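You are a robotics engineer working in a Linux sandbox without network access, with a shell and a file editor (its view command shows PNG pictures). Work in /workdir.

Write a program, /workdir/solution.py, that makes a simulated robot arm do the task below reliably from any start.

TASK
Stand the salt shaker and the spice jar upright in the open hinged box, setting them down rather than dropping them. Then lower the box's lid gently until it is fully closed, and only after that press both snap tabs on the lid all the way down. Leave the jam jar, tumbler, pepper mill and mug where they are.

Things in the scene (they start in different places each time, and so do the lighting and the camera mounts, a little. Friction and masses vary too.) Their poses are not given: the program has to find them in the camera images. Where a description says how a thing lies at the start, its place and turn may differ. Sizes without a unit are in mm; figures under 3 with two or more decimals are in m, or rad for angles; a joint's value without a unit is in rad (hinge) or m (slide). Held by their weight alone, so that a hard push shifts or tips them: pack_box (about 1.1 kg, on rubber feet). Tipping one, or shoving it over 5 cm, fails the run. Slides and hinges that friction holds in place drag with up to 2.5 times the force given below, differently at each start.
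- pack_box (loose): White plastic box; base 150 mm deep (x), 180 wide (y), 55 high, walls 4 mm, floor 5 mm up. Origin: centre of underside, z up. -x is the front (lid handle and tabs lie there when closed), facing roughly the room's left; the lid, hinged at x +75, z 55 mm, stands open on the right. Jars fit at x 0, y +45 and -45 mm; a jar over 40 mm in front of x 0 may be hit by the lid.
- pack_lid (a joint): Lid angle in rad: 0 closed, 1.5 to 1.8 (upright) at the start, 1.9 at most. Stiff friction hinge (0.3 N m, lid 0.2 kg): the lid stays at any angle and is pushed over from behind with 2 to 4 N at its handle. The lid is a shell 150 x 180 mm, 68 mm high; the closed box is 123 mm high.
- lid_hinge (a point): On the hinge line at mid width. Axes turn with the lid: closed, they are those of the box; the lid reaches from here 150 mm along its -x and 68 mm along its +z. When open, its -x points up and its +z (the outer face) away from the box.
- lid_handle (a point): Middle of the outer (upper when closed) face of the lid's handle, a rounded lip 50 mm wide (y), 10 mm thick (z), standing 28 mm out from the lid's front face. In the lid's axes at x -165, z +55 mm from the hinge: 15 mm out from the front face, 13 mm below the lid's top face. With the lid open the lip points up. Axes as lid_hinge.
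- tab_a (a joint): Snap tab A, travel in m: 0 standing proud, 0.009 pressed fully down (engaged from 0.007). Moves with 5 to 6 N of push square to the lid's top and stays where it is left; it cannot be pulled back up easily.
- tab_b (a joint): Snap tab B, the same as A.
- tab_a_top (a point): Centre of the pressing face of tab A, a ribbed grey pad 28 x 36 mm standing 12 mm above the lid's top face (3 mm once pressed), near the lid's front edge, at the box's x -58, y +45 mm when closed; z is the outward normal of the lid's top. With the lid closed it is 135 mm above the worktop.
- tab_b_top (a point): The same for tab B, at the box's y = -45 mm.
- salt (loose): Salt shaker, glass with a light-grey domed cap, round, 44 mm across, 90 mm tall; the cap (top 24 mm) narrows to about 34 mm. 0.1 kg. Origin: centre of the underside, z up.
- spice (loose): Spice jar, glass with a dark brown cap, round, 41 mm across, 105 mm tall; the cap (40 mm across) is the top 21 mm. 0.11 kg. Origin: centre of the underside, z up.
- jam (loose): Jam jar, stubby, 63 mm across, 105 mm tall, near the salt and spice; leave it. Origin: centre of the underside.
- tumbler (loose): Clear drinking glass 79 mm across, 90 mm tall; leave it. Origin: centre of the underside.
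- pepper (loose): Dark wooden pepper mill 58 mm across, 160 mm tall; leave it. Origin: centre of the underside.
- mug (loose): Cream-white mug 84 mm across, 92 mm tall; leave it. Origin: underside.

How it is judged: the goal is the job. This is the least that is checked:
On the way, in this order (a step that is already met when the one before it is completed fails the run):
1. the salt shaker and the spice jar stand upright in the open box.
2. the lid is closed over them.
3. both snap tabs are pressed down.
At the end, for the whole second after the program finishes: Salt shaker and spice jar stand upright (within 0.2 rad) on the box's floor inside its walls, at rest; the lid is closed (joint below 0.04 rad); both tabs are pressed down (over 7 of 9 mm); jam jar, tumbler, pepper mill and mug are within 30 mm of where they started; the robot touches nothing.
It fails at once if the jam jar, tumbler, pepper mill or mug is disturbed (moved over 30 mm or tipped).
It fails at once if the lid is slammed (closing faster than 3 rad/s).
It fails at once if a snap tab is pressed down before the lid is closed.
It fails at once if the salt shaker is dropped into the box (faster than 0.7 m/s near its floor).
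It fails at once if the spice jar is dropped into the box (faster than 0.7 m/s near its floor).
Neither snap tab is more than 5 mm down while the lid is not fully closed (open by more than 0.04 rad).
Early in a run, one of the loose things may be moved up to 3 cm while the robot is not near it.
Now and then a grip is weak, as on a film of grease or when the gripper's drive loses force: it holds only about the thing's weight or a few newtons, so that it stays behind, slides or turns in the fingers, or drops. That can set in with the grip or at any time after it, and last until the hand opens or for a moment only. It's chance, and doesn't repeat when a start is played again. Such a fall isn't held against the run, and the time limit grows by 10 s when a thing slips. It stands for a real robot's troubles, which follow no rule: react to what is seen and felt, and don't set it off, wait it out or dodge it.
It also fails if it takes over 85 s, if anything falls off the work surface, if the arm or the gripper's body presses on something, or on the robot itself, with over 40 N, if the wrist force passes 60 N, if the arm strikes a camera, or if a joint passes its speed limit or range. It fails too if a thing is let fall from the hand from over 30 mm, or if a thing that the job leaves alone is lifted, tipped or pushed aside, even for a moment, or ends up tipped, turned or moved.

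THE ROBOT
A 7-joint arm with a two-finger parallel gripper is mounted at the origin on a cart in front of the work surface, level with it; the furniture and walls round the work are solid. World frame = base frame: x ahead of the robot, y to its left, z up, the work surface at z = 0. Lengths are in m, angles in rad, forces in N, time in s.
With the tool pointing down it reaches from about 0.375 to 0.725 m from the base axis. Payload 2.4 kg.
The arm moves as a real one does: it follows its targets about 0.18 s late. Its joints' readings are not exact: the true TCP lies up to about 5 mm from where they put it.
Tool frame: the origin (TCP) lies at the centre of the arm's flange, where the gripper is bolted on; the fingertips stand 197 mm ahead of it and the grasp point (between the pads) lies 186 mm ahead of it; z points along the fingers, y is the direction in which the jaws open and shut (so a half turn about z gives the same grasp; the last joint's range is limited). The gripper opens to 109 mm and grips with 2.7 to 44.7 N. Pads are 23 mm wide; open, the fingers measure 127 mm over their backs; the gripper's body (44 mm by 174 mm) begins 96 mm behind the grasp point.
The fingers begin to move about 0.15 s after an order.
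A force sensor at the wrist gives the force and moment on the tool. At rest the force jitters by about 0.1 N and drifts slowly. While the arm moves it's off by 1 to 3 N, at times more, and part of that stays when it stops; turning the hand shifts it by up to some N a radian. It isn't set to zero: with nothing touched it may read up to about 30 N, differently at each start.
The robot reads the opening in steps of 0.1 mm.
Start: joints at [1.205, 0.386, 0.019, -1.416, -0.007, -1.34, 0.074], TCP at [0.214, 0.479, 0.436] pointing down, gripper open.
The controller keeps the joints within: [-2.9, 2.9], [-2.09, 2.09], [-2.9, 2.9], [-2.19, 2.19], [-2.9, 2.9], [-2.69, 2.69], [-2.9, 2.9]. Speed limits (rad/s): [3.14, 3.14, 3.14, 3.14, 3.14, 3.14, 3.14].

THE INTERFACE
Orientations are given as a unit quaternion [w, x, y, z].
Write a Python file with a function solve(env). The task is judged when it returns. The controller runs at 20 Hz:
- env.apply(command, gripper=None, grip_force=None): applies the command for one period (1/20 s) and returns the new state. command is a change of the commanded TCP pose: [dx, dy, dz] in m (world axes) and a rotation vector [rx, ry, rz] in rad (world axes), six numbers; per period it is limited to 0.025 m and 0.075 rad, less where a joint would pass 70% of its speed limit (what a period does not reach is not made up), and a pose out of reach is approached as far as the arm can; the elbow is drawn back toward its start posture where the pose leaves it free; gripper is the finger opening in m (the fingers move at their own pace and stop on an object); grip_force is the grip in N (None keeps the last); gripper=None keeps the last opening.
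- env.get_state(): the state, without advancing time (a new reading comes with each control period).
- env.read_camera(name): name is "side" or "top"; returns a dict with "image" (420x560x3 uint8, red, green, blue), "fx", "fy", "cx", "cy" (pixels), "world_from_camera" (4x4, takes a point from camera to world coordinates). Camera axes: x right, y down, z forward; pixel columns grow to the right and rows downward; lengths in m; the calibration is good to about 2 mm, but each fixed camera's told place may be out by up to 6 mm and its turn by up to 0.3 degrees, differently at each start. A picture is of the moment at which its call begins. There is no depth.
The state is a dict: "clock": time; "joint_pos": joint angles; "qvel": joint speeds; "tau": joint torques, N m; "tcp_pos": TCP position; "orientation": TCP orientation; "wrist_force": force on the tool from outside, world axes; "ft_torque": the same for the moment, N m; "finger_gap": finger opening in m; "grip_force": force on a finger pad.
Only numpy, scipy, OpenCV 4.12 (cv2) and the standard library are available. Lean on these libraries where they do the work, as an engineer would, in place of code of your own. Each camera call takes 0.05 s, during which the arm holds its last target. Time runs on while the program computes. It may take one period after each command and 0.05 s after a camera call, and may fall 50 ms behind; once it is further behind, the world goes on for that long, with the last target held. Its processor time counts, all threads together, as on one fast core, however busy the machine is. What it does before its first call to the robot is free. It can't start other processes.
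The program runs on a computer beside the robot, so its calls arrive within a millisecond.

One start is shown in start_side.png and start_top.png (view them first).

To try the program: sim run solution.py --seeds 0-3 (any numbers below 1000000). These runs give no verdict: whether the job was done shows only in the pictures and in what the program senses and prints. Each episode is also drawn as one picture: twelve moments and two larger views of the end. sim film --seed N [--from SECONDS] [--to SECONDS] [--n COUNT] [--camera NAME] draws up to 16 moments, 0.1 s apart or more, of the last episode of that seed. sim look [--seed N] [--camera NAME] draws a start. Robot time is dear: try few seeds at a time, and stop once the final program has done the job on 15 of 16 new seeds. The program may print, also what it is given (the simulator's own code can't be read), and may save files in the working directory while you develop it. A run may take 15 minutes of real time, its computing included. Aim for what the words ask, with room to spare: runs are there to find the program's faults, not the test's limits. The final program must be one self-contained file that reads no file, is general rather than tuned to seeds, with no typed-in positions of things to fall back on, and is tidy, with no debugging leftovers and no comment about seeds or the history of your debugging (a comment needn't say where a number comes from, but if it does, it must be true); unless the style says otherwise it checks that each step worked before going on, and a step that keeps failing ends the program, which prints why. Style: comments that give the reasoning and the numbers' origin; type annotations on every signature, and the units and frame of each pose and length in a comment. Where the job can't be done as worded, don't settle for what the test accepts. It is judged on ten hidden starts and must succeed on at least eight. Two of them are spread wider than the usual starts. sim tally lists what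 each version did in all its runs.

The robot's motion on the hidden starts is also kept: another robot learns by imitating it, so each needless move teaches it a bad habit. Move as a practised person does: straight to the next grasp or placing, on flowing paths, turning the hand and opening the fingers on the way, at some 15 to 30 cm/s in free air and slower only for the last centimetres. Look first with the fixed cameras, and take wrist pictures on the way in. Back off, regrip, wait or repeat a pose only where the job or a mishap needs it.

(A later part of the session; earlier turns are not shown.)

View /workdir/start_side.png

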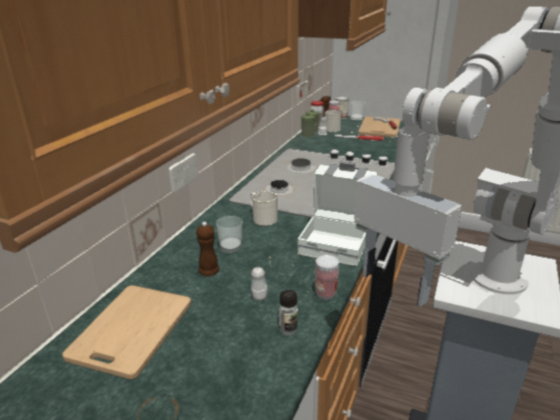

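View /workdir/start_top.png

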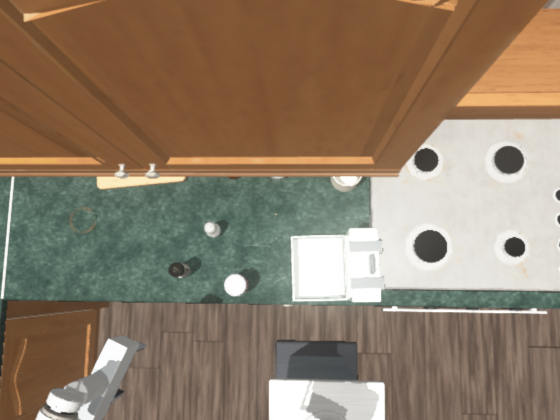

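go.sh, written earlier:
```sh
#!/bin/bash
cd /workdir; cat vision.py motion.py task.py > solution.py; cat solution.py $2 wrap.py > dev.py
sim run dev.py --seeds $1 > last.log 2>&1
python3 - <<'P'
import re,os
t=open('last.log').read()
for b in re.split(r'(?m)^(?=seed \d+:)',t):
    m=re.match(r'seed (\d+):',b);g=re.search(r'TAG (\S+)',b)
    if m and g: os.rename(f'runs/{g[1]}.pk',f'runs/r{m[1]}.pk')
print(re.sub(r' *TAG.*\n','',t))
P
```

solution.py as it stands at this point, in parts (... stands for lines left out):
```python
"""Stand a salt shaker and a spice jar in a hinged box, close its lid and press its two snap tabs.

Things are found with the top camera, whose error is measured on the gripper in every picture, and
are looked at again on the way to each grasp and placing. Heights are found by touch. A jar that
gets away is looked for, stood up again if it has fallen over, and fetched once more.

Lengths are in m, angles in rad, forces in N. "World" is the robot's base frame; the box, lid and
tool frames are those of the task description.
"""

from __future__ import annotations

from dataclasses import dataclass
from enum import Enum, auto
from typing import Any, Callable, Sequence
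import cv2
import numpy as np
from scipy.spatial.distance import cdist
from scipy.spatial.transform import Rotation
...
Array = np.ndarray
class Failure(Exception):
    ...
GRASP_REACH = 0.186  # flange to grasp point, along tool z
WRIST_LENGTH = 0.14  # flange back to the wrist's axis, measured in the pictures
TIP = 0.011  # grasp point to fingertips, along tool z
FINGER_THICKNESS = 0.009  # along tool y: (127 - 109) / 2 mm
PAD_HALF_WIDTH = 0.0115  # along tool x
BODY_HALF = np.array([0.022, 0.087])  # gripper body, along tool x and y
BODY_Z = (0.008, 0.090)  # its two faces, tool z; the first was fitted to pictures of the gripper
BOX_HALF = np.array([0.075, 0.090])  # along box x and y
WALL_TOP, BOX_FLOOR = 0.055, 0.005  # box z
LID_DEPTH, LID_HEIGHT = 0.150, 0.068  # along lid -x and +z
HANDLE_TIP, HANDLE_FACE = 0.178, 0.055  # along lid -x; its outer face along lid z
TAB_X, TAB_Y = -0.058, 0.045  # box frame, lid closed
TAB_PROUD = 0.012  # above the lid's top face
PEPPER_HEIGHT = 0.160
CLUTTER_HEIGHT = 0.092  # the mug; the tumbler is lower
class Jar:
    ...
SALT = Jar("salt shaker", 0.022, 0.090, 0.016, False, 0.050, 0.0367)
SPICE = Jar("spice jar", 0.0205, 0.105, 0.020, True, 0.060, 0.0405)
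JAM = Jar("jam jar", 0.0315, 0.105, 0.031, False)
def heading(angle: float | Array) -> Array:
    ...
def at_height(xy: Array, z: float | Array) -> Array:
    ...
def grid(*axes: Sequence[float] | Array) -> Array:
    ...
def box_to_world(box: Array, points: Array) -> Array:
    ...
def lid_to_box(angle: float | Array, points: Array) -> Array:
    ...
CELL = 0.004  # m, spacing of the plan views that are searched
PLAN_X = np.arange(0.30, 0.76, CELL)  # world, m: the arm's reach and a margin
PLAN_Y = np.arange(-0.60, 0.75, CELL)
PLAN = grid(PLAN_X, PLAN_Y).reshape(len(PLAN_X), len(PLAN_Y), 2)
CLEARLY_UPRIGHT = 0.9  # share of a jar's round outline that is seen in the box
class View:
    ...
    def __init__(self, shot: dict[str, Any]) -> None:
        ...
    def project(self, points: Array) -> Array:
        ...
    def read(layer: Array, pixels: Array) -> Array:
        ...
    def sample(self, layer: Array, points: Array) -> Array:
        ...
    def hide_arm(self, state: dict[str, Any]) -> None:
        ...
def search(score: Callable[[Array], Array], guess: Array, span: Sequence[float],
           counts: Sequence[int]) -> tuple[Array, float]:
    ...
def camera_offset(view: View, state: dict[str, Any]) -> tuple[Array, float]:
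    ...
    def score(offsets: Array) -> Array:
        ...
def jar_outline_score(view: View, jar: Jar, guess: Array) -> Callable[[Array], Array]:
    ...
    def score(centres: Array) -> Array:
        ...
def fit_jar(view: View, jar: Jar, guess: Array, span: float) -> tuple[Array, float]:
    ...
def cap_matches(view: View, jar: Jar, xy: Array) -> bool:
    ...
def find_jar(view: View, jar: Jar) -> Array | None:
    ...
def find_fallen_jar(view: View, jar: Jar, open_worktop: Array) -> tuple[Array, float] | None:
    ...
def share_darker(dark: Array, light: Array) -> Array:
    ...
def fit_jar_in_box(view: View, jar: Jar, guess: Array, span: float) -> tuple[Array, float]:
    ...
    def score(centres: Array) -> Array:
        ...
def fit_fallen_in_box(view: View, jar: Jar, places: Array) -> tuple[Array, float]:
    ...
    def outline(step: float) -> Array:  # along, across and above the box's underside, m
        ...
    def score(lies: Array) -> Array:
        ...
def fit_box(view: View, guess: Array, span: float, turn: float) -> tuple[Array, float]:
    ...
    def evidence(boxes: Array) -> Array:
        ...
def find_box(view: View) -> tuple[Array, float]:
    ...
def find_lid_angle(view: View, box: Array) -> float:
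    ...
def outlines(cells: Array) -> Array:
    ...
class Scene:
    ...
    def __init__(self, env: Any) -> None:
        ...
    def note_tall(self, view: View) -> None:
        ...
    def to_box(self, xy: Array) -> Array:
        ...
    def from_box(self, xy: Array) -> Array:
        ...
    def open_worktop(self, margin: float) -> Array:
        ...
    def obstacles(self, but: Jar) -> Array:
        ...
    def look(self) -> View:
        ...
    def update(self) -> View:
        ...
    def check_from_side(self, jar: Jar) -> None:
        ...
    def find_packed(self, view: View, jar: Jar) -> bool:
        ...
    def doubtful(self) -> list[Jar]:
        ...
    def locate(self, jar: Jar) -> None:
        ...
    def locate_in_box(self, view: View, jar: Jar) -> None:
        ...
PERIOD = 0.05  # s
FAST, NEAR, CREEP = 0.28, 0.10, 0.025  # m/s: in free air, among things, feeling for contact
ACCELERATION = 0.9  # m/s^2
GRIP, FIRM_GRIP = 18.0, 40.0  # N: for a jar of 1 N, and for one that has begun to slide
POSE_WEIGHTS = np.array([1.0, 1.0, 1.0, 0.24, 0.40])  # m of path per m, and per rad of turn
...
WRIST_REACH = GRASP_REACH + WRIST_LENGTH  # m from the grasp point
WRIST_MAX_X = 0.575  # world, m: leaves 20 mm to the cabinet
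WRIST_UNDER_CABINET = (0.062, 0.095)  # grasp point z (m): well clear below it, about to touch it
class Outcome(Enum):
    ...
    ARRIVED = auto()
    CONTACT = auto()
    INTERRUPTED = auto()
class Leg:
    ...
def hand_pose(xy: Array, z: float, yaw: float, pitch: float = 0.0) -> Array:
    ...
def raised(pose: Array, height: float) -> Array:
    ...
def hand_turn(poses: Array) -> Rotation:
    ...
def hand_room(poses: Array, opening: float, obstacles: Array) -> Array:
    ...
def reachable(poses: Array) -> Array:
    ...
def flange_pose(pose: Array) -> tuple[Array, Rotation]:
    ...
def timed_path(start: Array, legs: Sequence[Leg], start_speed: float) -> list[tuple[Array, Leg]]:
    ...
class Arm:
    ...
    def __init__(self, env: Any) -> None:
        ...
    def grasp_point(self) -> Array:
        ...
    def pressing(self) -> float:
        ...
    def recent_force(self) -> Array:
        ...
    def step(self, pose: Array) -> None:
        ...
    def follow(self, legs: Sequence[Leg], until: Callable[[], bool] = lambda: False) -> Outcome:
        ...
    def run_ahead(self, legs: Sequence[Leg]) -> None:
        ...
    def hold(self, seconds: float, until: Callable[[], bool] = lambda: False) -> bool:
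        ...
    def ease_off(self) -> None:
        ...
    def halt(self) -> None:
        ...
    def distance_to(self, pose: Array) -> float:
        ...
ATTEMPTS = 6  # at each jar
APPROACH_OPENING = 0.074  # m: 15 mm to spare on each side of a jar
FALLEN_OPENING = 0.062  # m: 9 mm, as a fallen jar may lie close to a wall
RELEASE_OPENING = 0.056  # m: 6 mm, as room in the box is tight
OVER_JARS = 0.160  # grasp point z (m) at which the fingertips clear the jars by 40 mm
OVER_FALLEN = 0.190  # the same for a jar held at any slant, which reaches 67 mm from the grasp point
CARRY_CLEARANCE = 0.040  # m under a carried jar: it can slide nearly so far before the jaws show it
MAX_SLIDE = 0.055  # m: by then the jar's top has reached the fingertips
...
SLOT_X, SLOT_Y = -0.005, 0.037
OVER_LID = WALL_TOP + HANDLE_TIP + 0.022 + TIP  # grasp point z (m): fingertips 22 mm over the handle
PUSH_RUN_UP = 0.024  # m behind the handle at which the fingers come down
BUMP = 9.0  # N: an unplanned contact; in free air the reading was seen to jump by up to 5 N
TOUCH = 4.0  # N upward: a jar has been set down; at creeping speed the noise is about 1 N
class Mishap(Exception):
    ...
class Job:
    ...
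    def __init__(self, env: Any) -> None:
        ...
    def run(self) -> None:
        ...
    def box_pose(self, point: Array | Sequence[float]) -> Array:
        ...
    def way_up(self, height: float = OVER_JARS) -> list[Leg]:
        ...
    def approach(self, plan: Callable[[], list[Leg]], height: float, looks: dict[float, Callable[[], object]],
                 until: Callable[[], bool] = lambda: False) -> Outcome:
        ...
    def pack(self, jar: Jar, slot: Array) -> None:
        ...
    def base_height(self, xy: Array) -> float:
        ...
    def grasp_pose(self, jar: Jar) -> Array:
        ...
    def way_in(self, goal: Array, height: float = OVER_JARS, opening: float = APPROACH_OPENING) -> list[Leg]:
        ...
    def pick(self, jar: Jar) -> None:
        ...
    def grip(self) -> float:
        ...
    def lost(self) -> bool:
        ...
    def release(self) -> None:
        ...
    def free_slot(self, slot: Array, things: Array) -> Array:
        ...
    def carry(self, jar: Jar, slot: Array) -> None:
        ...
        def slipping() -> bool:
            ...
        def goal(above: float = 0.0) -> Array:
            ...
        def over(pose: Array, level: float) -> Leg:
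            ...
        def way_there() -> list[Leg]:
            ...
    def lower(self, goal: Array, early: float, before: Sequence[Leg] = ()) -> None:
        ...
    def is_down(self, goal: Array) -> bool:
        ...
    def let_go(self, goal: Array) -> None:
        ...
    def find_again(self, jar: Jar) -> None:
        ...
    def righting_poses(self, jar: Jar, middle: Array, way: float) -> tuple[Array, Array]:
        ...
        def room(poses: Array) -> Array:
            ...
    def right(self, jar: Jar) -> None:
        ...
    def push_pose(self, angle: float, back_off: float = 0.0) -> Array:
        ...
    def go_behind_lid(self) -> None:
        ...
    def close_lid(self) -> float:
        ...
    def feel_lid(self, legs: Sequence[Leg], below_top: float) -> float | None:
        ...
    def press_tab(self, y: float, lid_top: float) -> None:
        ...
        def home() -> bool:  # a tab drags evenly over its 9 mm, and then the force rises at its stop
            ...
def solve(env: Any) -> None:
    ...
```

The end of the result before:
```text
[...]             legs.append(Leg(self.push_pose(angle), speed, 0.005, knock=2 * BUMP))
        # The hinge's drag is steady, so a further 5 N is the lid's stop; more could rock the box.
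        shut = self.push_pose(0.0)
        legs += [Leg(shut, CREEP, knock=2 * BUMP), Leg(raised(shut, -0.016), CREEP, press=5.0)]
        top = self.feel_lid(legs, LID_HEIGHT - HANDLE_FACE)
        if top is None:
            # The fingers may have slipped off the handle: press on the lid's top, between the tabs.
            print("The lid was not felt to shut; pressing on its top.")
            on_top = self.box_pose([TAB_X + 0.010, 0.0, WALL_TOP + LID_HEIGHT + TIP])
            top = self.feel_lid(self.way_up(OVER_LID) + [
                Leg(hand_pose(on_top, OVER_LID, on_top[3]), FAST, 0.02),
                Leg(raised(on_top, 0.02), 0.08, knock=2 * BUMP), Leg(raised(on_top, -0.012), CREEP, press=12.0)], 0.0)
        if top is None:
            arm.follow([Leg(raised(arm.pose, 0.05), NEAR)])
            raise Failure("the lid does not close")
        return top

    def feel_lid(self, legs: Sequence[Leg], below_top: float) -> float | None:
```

```bash
cd /workdir && sed -n 810,848p solution.py; echo ......; sed -n 1100,1140p solution.py; awk 'length>120' solution.py | wc -l; python3 -m pyflakes solution.py 2>&1 | head; python3 - <<'E'
import ast,re
s=open('solution.py').read();t=ast.parse(s)
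for n in ast.walk(t):
    if isinstance(n,ast.FunctionDef):
        if n.returns is None or any(a.annotation is None and a.arg!='self' for a in n.args.args): print('unannotated',n.name)
        if len(re.findall(r'\b'+n.name+r'\b',s))<2: print('unused',n.name)
for m in set(re.findall(r'\b[A-Z_]{3,}\b',s)):
    if len(re.findall(r'\b'+m+r'\b',s))<2: print(m)
E
cat go.sh; cat wrap.py
```

```text
        return [Leg(raised(self.arm.pose, rise), 0.22, 0.035)] if rise > 0.005 else []

    def approach(self, plan: Callable[[], list[Leg]], height: float, looks: dict[float, Callable[[], object]],
                 until: Callable[[], bool] = lambda: False) -> Outcome:
        """Rise to world z height (m) and follow plan(). `looks` maps level distances (m) from its end
        to pictures that are taken there without stopping; after each, the way is planned afresh."""
        arm, rise, legs = self.arm, self.way_up(height), plan()
        for distance, look in looks.items():
            if arm.distance_to(legs[-1].pose) > distance:
                outcome = arm.follow(rise + legs, lambda: until() or (
                    arm.distance_to(legs[-1].pose) < distance and arm.pose[2] > height - 0.03
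                    and arm.pose[2] - arm.grasp_point[2] < 0.02))  # the rise is over
                if outcome is not Outcome.INTERRUPTED or until():
                    return outcome
                arm.run_ahead(plan())
                look()
                rise, legs = [], plan()
        return arm.follow(rise + legs, until)

    # ---- jars

    def pack(self, jar: Jar, slot: Array) -> None:
        """Stand the jar at slot (box-frame xy, m), going on from wherever a mishap leaves it."""
        scene = self.scene
        for _ in range(ATTEMPTS):
            if jar in scene.packed:
                return
            try:
                if jar in scene.fallen:
                    self.right(jar)
                    self.find_again(jar)
                else:
                    self.pick(jar)
                    self.carry(jar, slot)
            except Mishap as mishap:
                print(f"The {jar.name} {mishap}.")
                self.find_again(jar)
        if jar not in scene.packed:
            raise Failure(f"the {jar.name} could not be put into the box in {ATTEMPTS} tries")
......
    def feel_lid(self, legs: Sequence[Leg], below_top: float) -> float | None:
        """Follow legs that end on a face below_top (m) under the lid's top. Returns the top's world
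        z (m) if they stopped where the shut lid is, given the arm's error of up to 5 mm."""
        outcome = self.arm.follow(legs)
        top = float(self.arm.grasp_point[2] - TIP + below_top)
        self.arm.halt()
        return top if outcome is Outcome.CONTACT and abs(top - WALL_TOP - LID_HEIGHT) < 0.008 else None

    def press_tab(self, y: float, lid_top: float) -> None:
        """Press the tab at box y (m) home; lid_top is the closed lid's world z (m) as felt."""
        arm = self.arm
        proud = self.box_pose([TAB_X, y, lid_top + TAB_PROUD + TIP])
        hop = proud[2] + 0.016  # world z, m
        heights: list[float] = []  # of the hand (world z, m) while the tab pushes back
        forces: list[float] = []  # N

        def home() -> bool:  # a tab drags evenly over its 9 mm, and then the force rises at its stop
            if arm.pressing < 3.5 or arm.distance_to(proud) > 0.001 or arm.pose[2] > proud[2] + 0.002:
                return False
            heights.append(arm.grasp_point[2])
            forces.append(arm.pressing)
            return bool(heights[0] - heights[-1] > 0.007 and forces[-1] > np.median(forces) + 5.0)

        # A tab drags with at most 15 N; twice that means it is stuck.
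        outcome = arm.follow([Leg(hand_pose(arm.pose, hop, proud[3]), 0.18, 0.012),
                              Leg(hand_pose(proud, hop, proud[3]), 0.18, 0.012),
                              Leg(raised(proud, 0.002), 0.08, press=30.0),
                              Leg(raised(proud, -0.024), CREEP, press=30.0)], home)
        arm.ease_off()
        if outcome is not Outcome.INTERRUPTED:
            arm.follow([Leg(raised(arm.pose, 0.05), NEAR)])
            raise Failure(f"the tab at y = {1000 * y:+.0f} mm was not felt to go all the way down")


def solve(env: Any) -> None:
    """Entry point: do the job, or say why it could not be done."""
    try:
        Job(env).run()
        print("Done: both jars packed, lid closed, both tabs pressed.")
    except Failure as failure:
        print(f"Stopped: {failure}.")
0
unused solve
RETR_LIST
BORDER_REPLICATE
CHAIN_APPROX_NONE
INTER_LINEAR
ZXY
#!/bin/bash
cd /workdir; cat solution.py $2 wrap.py > dev.py
sim run dev.py --seeds $1 > last.log 2>&1
python3 - <<'P'
import re,os
t=open('last.log').read()
for b in re.split(r'(?m)^(?=seed \d+:)',t):
    m=re.match(r'seed (\d+):',b);g=re.search(r'TAG (\S+)',b)
    if m and g: os.rename(f'runs/{g[1]}.pk',f'runs/r{m[1]}.pk')
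print(re.sub(r' *TAG.*\n','',t))
P


_solve = solve
def solve(env):
    import pickle
    class W:
        def __init__(s): s.log=[]; s.pics=[]
        def apply(s,c,gripper=None,grip_force=None):
            st=env.apply(c,gripper,grip_force); s.log.append((np.array(c),gripper,st)); return st
        def get_state(s): return env.get_state()
        def read_camera(s,n):
            st=env.get_state(); d=env.read_camera(n); s.pics.append((n,st,d)); return d
    w=W()
    np.set_printoptions(precision=4,suppress=True,linewidth=200)
    try: _solve(w)
    finally:
        tag='%.6f'%w.pics[0][2]['world_from_camera'][0,3]
        env.apply(np.zeros(6)); w.read_camera('top'); w.read_camera('side')
        print('TAG',tag); pickle.dump((w.log,w.pics),open('runs/%s.pk'%tag,'wb'))
```

```bash
cd /workdir && python3 - <<'E'
s=open('solution.py').read()
old='''Things are found with the top camera, whose error is measured on the gripper in every picture, and
are looked at again on the way to each grasp and placing. Heights are found by touch. A jar that
gets away is looked for, stood up again if it has fallen over, and fetched once more.
'''
new='''Things are found with the top camera, whose error is measured on the gripper in every picture, and
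are looked at again on the way to each grasp and placing; the side camera takes over where the hand
hides a jar. Heights are found by touch. A jar that gets away is looked for, stood up again if it
has fallen over, and fetched once more.
'''
assert old in s
open('solution.py','w').write(s.replace(old,new))
E
cat drop.py; cat dbg.py; echo "SALT_N=0;WHICH=1;DELAY=(3,48)" > par.py; ./go.sh 32,37 "dbg.py par.py drop.py"
```

```text

# test only: let go of the jar some periods after a chosen grasp
import zlib
_s0 = solve
def solve(env):
    rng=np.random.default_rng(zlib.crc32(env.read_camera('top')['world_from_camera'].tobytes())+SALT_N)
    which=int(rng.integers(1,3)) if WHICH is None else WHICH; delay=int(rng.integers(*DELAY)); print('DROP',which,delay)
    class D:
        n=0;t=None;held=False;gap=None
        def get_state(s): return env.get_state()
        def read_camera(s,n): return env.read_camera(n)
        def apply(s,c,gripper=None,grip_force=None):
            if s.t is not None:
                s.t+=1
                if delay<=s.t<delay+7 and gripper==0: gripper=s.gap+.003
            st=env.apply(c,gripper,grip_force)
            h=st['grip_force']>10 and st['finger_gap']>.02
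            if h and not s.held:
                s.n+=1
                if s.n==which: s.t=0;s.gap=st['finger_gap']
            s.held=h
            return st
    _s0(D())

_upd = Scene.update
def _u(self):
    b=self.box.copy(); st=dict(self.standing); v=_upd(self)
    mv={j.name[:4]:((self.standing[j]-x)*1e3).round().tolist() for j,x in st.items() if np.abs(self.standing[j]-x).max()>.005}
    if np.abs(self.box-b)[:2].max()>.005 or abs(self.box-b)[2]>.03: mv['box']=((self.box-b)*1e3).round().tolist()
    if mv: print('moved',round(self.env.get_state()['clock'],2),mv)
    return v
Scene.update=_u
_fj=fit_jar_in_box
def fit_jar_in_box(v,j,g,s):
    r=_fj(v,j,g,s)
    if s>.02: print('inbox',j.name[:4],((r[0]-g)*1e3).round(),round(r[1],2))
    return r
_lg=Job.let_go
def _l(self,g):
    print('set %.1fs gap %.1f dz %.1f'%(self.arm.state['clock'],self.arm.state['finger_gap']*1e3,(self.arm.grasp_point[2]-g[2])*1e3)); return _lg(self,g)
Job.let_go=_l
_fl=Job.feel_lid
def _f(self,l,b):
    r=_fl(self,l,b); print('lid',r); return r
Job.feel_lid=_f
_pt=Job.press_tab
def _p(self,y,t):
    _pt(self,y,t); print('tab left %.1f mm above lid'%((self.arm.grasp_point[2]-TIP-t)*1e3))
Job.press_tab=_p
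_gp=Job.carry
def _c(self,j,s):
    print('carry',j.name[:4],self.arm.pose.round(3),'room %.0f'%(1e3*hand_room(self.arm.pose[None],APPROACH_OPENING,self.scene.obstacles(j))[0])); return _gp(self,j,s)
Job.carry=_c
_rp=Job.righting_poses
def _r(self,j,m,w):
    print('fallen',m,round(w,2)); r=_rp(self,j,m,w); print('right',*r); return r
Job.righting_poses=_r

_cs=Scene.check_from_side
def _k(self,j):
    a=self.standing[j].copy(); _cs(self,j)
    if np.abs(a-self.standing[j]).max()>0: print('SIDE moved',j.name,((self.standing[j]-a)*1e3).round())
Scene.check_from_side=_k
seed 32: ran (32.92 s, 0.17 s of it while the program computed)
  peaks (forces smoothed over 0.04 s; joint_speed as a share of its limit): {'wrist_N': 23.87, 'joint_speed': 0.36}
  printed:
    DROP 1 28
    moved 1.12 {'salt': [-7.0, -28.0]}
    carry salt [ 0.422  0.34   0.05  -0.075  0.   ] room 31
    The salt shaker slides in the fingers.
    set 5.4s gap 16.9 dz 145.5
    The salt shaker slipped out of the fingers.
    carry salt [ 0.492  0.16   0.05  -0.075  0.   ] room 26
    set 13.6s gap 36.9 dz -0.7
    moved 13.72 {'box': [2.0, 4.0, -38.0]}
    inbox salt [ 1. -2.] 1.0
    carry spic [ 0.499  0.386  0.06  -0.075  0.   ] room 50
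    The spice jar slides in the fingers.
    set 18.4s gap 40.6 dz -9.7
    inbox salt [ 1. -1.] 1.0
    carry spic [ 0.499  0.386  0.05  -0.075  0.   ] room 50
    set 22.4s gap 40.5 dz -0.4
    inbox salt [1. 2.] 1.0
    inbox spic [-4. -1.] 1.0
    lid 0.12069756333627651
    tab left 2.9 mm above lid
    tab left 2.6 mm above lid
    Done: both jars packed, lid closed, both tabs pressed.
seed 37: ran (68.46 s, 0.46 s of it while the program computed)
  peaks (forces smoothed over 0.04 s; joint_speed as a share of its limit): {'wrist_N': 29.85, 'joint_speed': 0.46}
  printed:
    DROP 1 21
    carry spic [0.432 0.284 0.06  0.085 0.   ] room 35
    The spice jar slides in the fingers.
    set 5.1s gap 13.1 dz 54.5
    The spice jar slipped out of the fingers.
    fallen [0.5007 0.0489] 4.73
    right [0.5007 0.0489 0.0305 0.0213 0.    ] [ 0.46    0.26    0.0255 -1.8     0.    ]
    set 16.7s gap 40.0 dz 1.6
    fallen [0.4682 0.2594] 2.97
    right [ 0.4682  0.2594  0.0255 -1.7395  0.    ] [ 0.44    0.28    0.0255 -1.8     0.    ]
    set 27.0s gap 40.1 dz 1.2
    fallen [0.4388 0.2792] 2.9
    right [ 0.4286  0.2817  0.0255 -1.8108  0.7854] [ 0.44    0.54    0.063  -2.7    -0.7854]
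    set 39.8s gap 39.9 dz -4.2
    carry spic [0.437 0.55  0.06  0.082 0.   ] room 50
    set 50.8s gap 40.4 dz 4.6
    inbox spic [-1. -1.] 1.0
    carry salt [0.43  0.423 0.05  0.082 0.   ] room 50
    set 57.5s gap 36.5 dz -0.1
    inbox spic [-1.  4.] 1.0
    inbox salt [ 2. -4.] 1.0
    lid 0.12086744106416861
    tab left 2.9 mm above lid
    tab left 2.6 mm above lid
    Done: both jars packed, lid closed, both tabs pressed.
seed 32 drawn, picture: /workdir/pics/film_79_32.png
seed 37 drawn, picture: /workdir/pics/film_79_37.png
2 run
```

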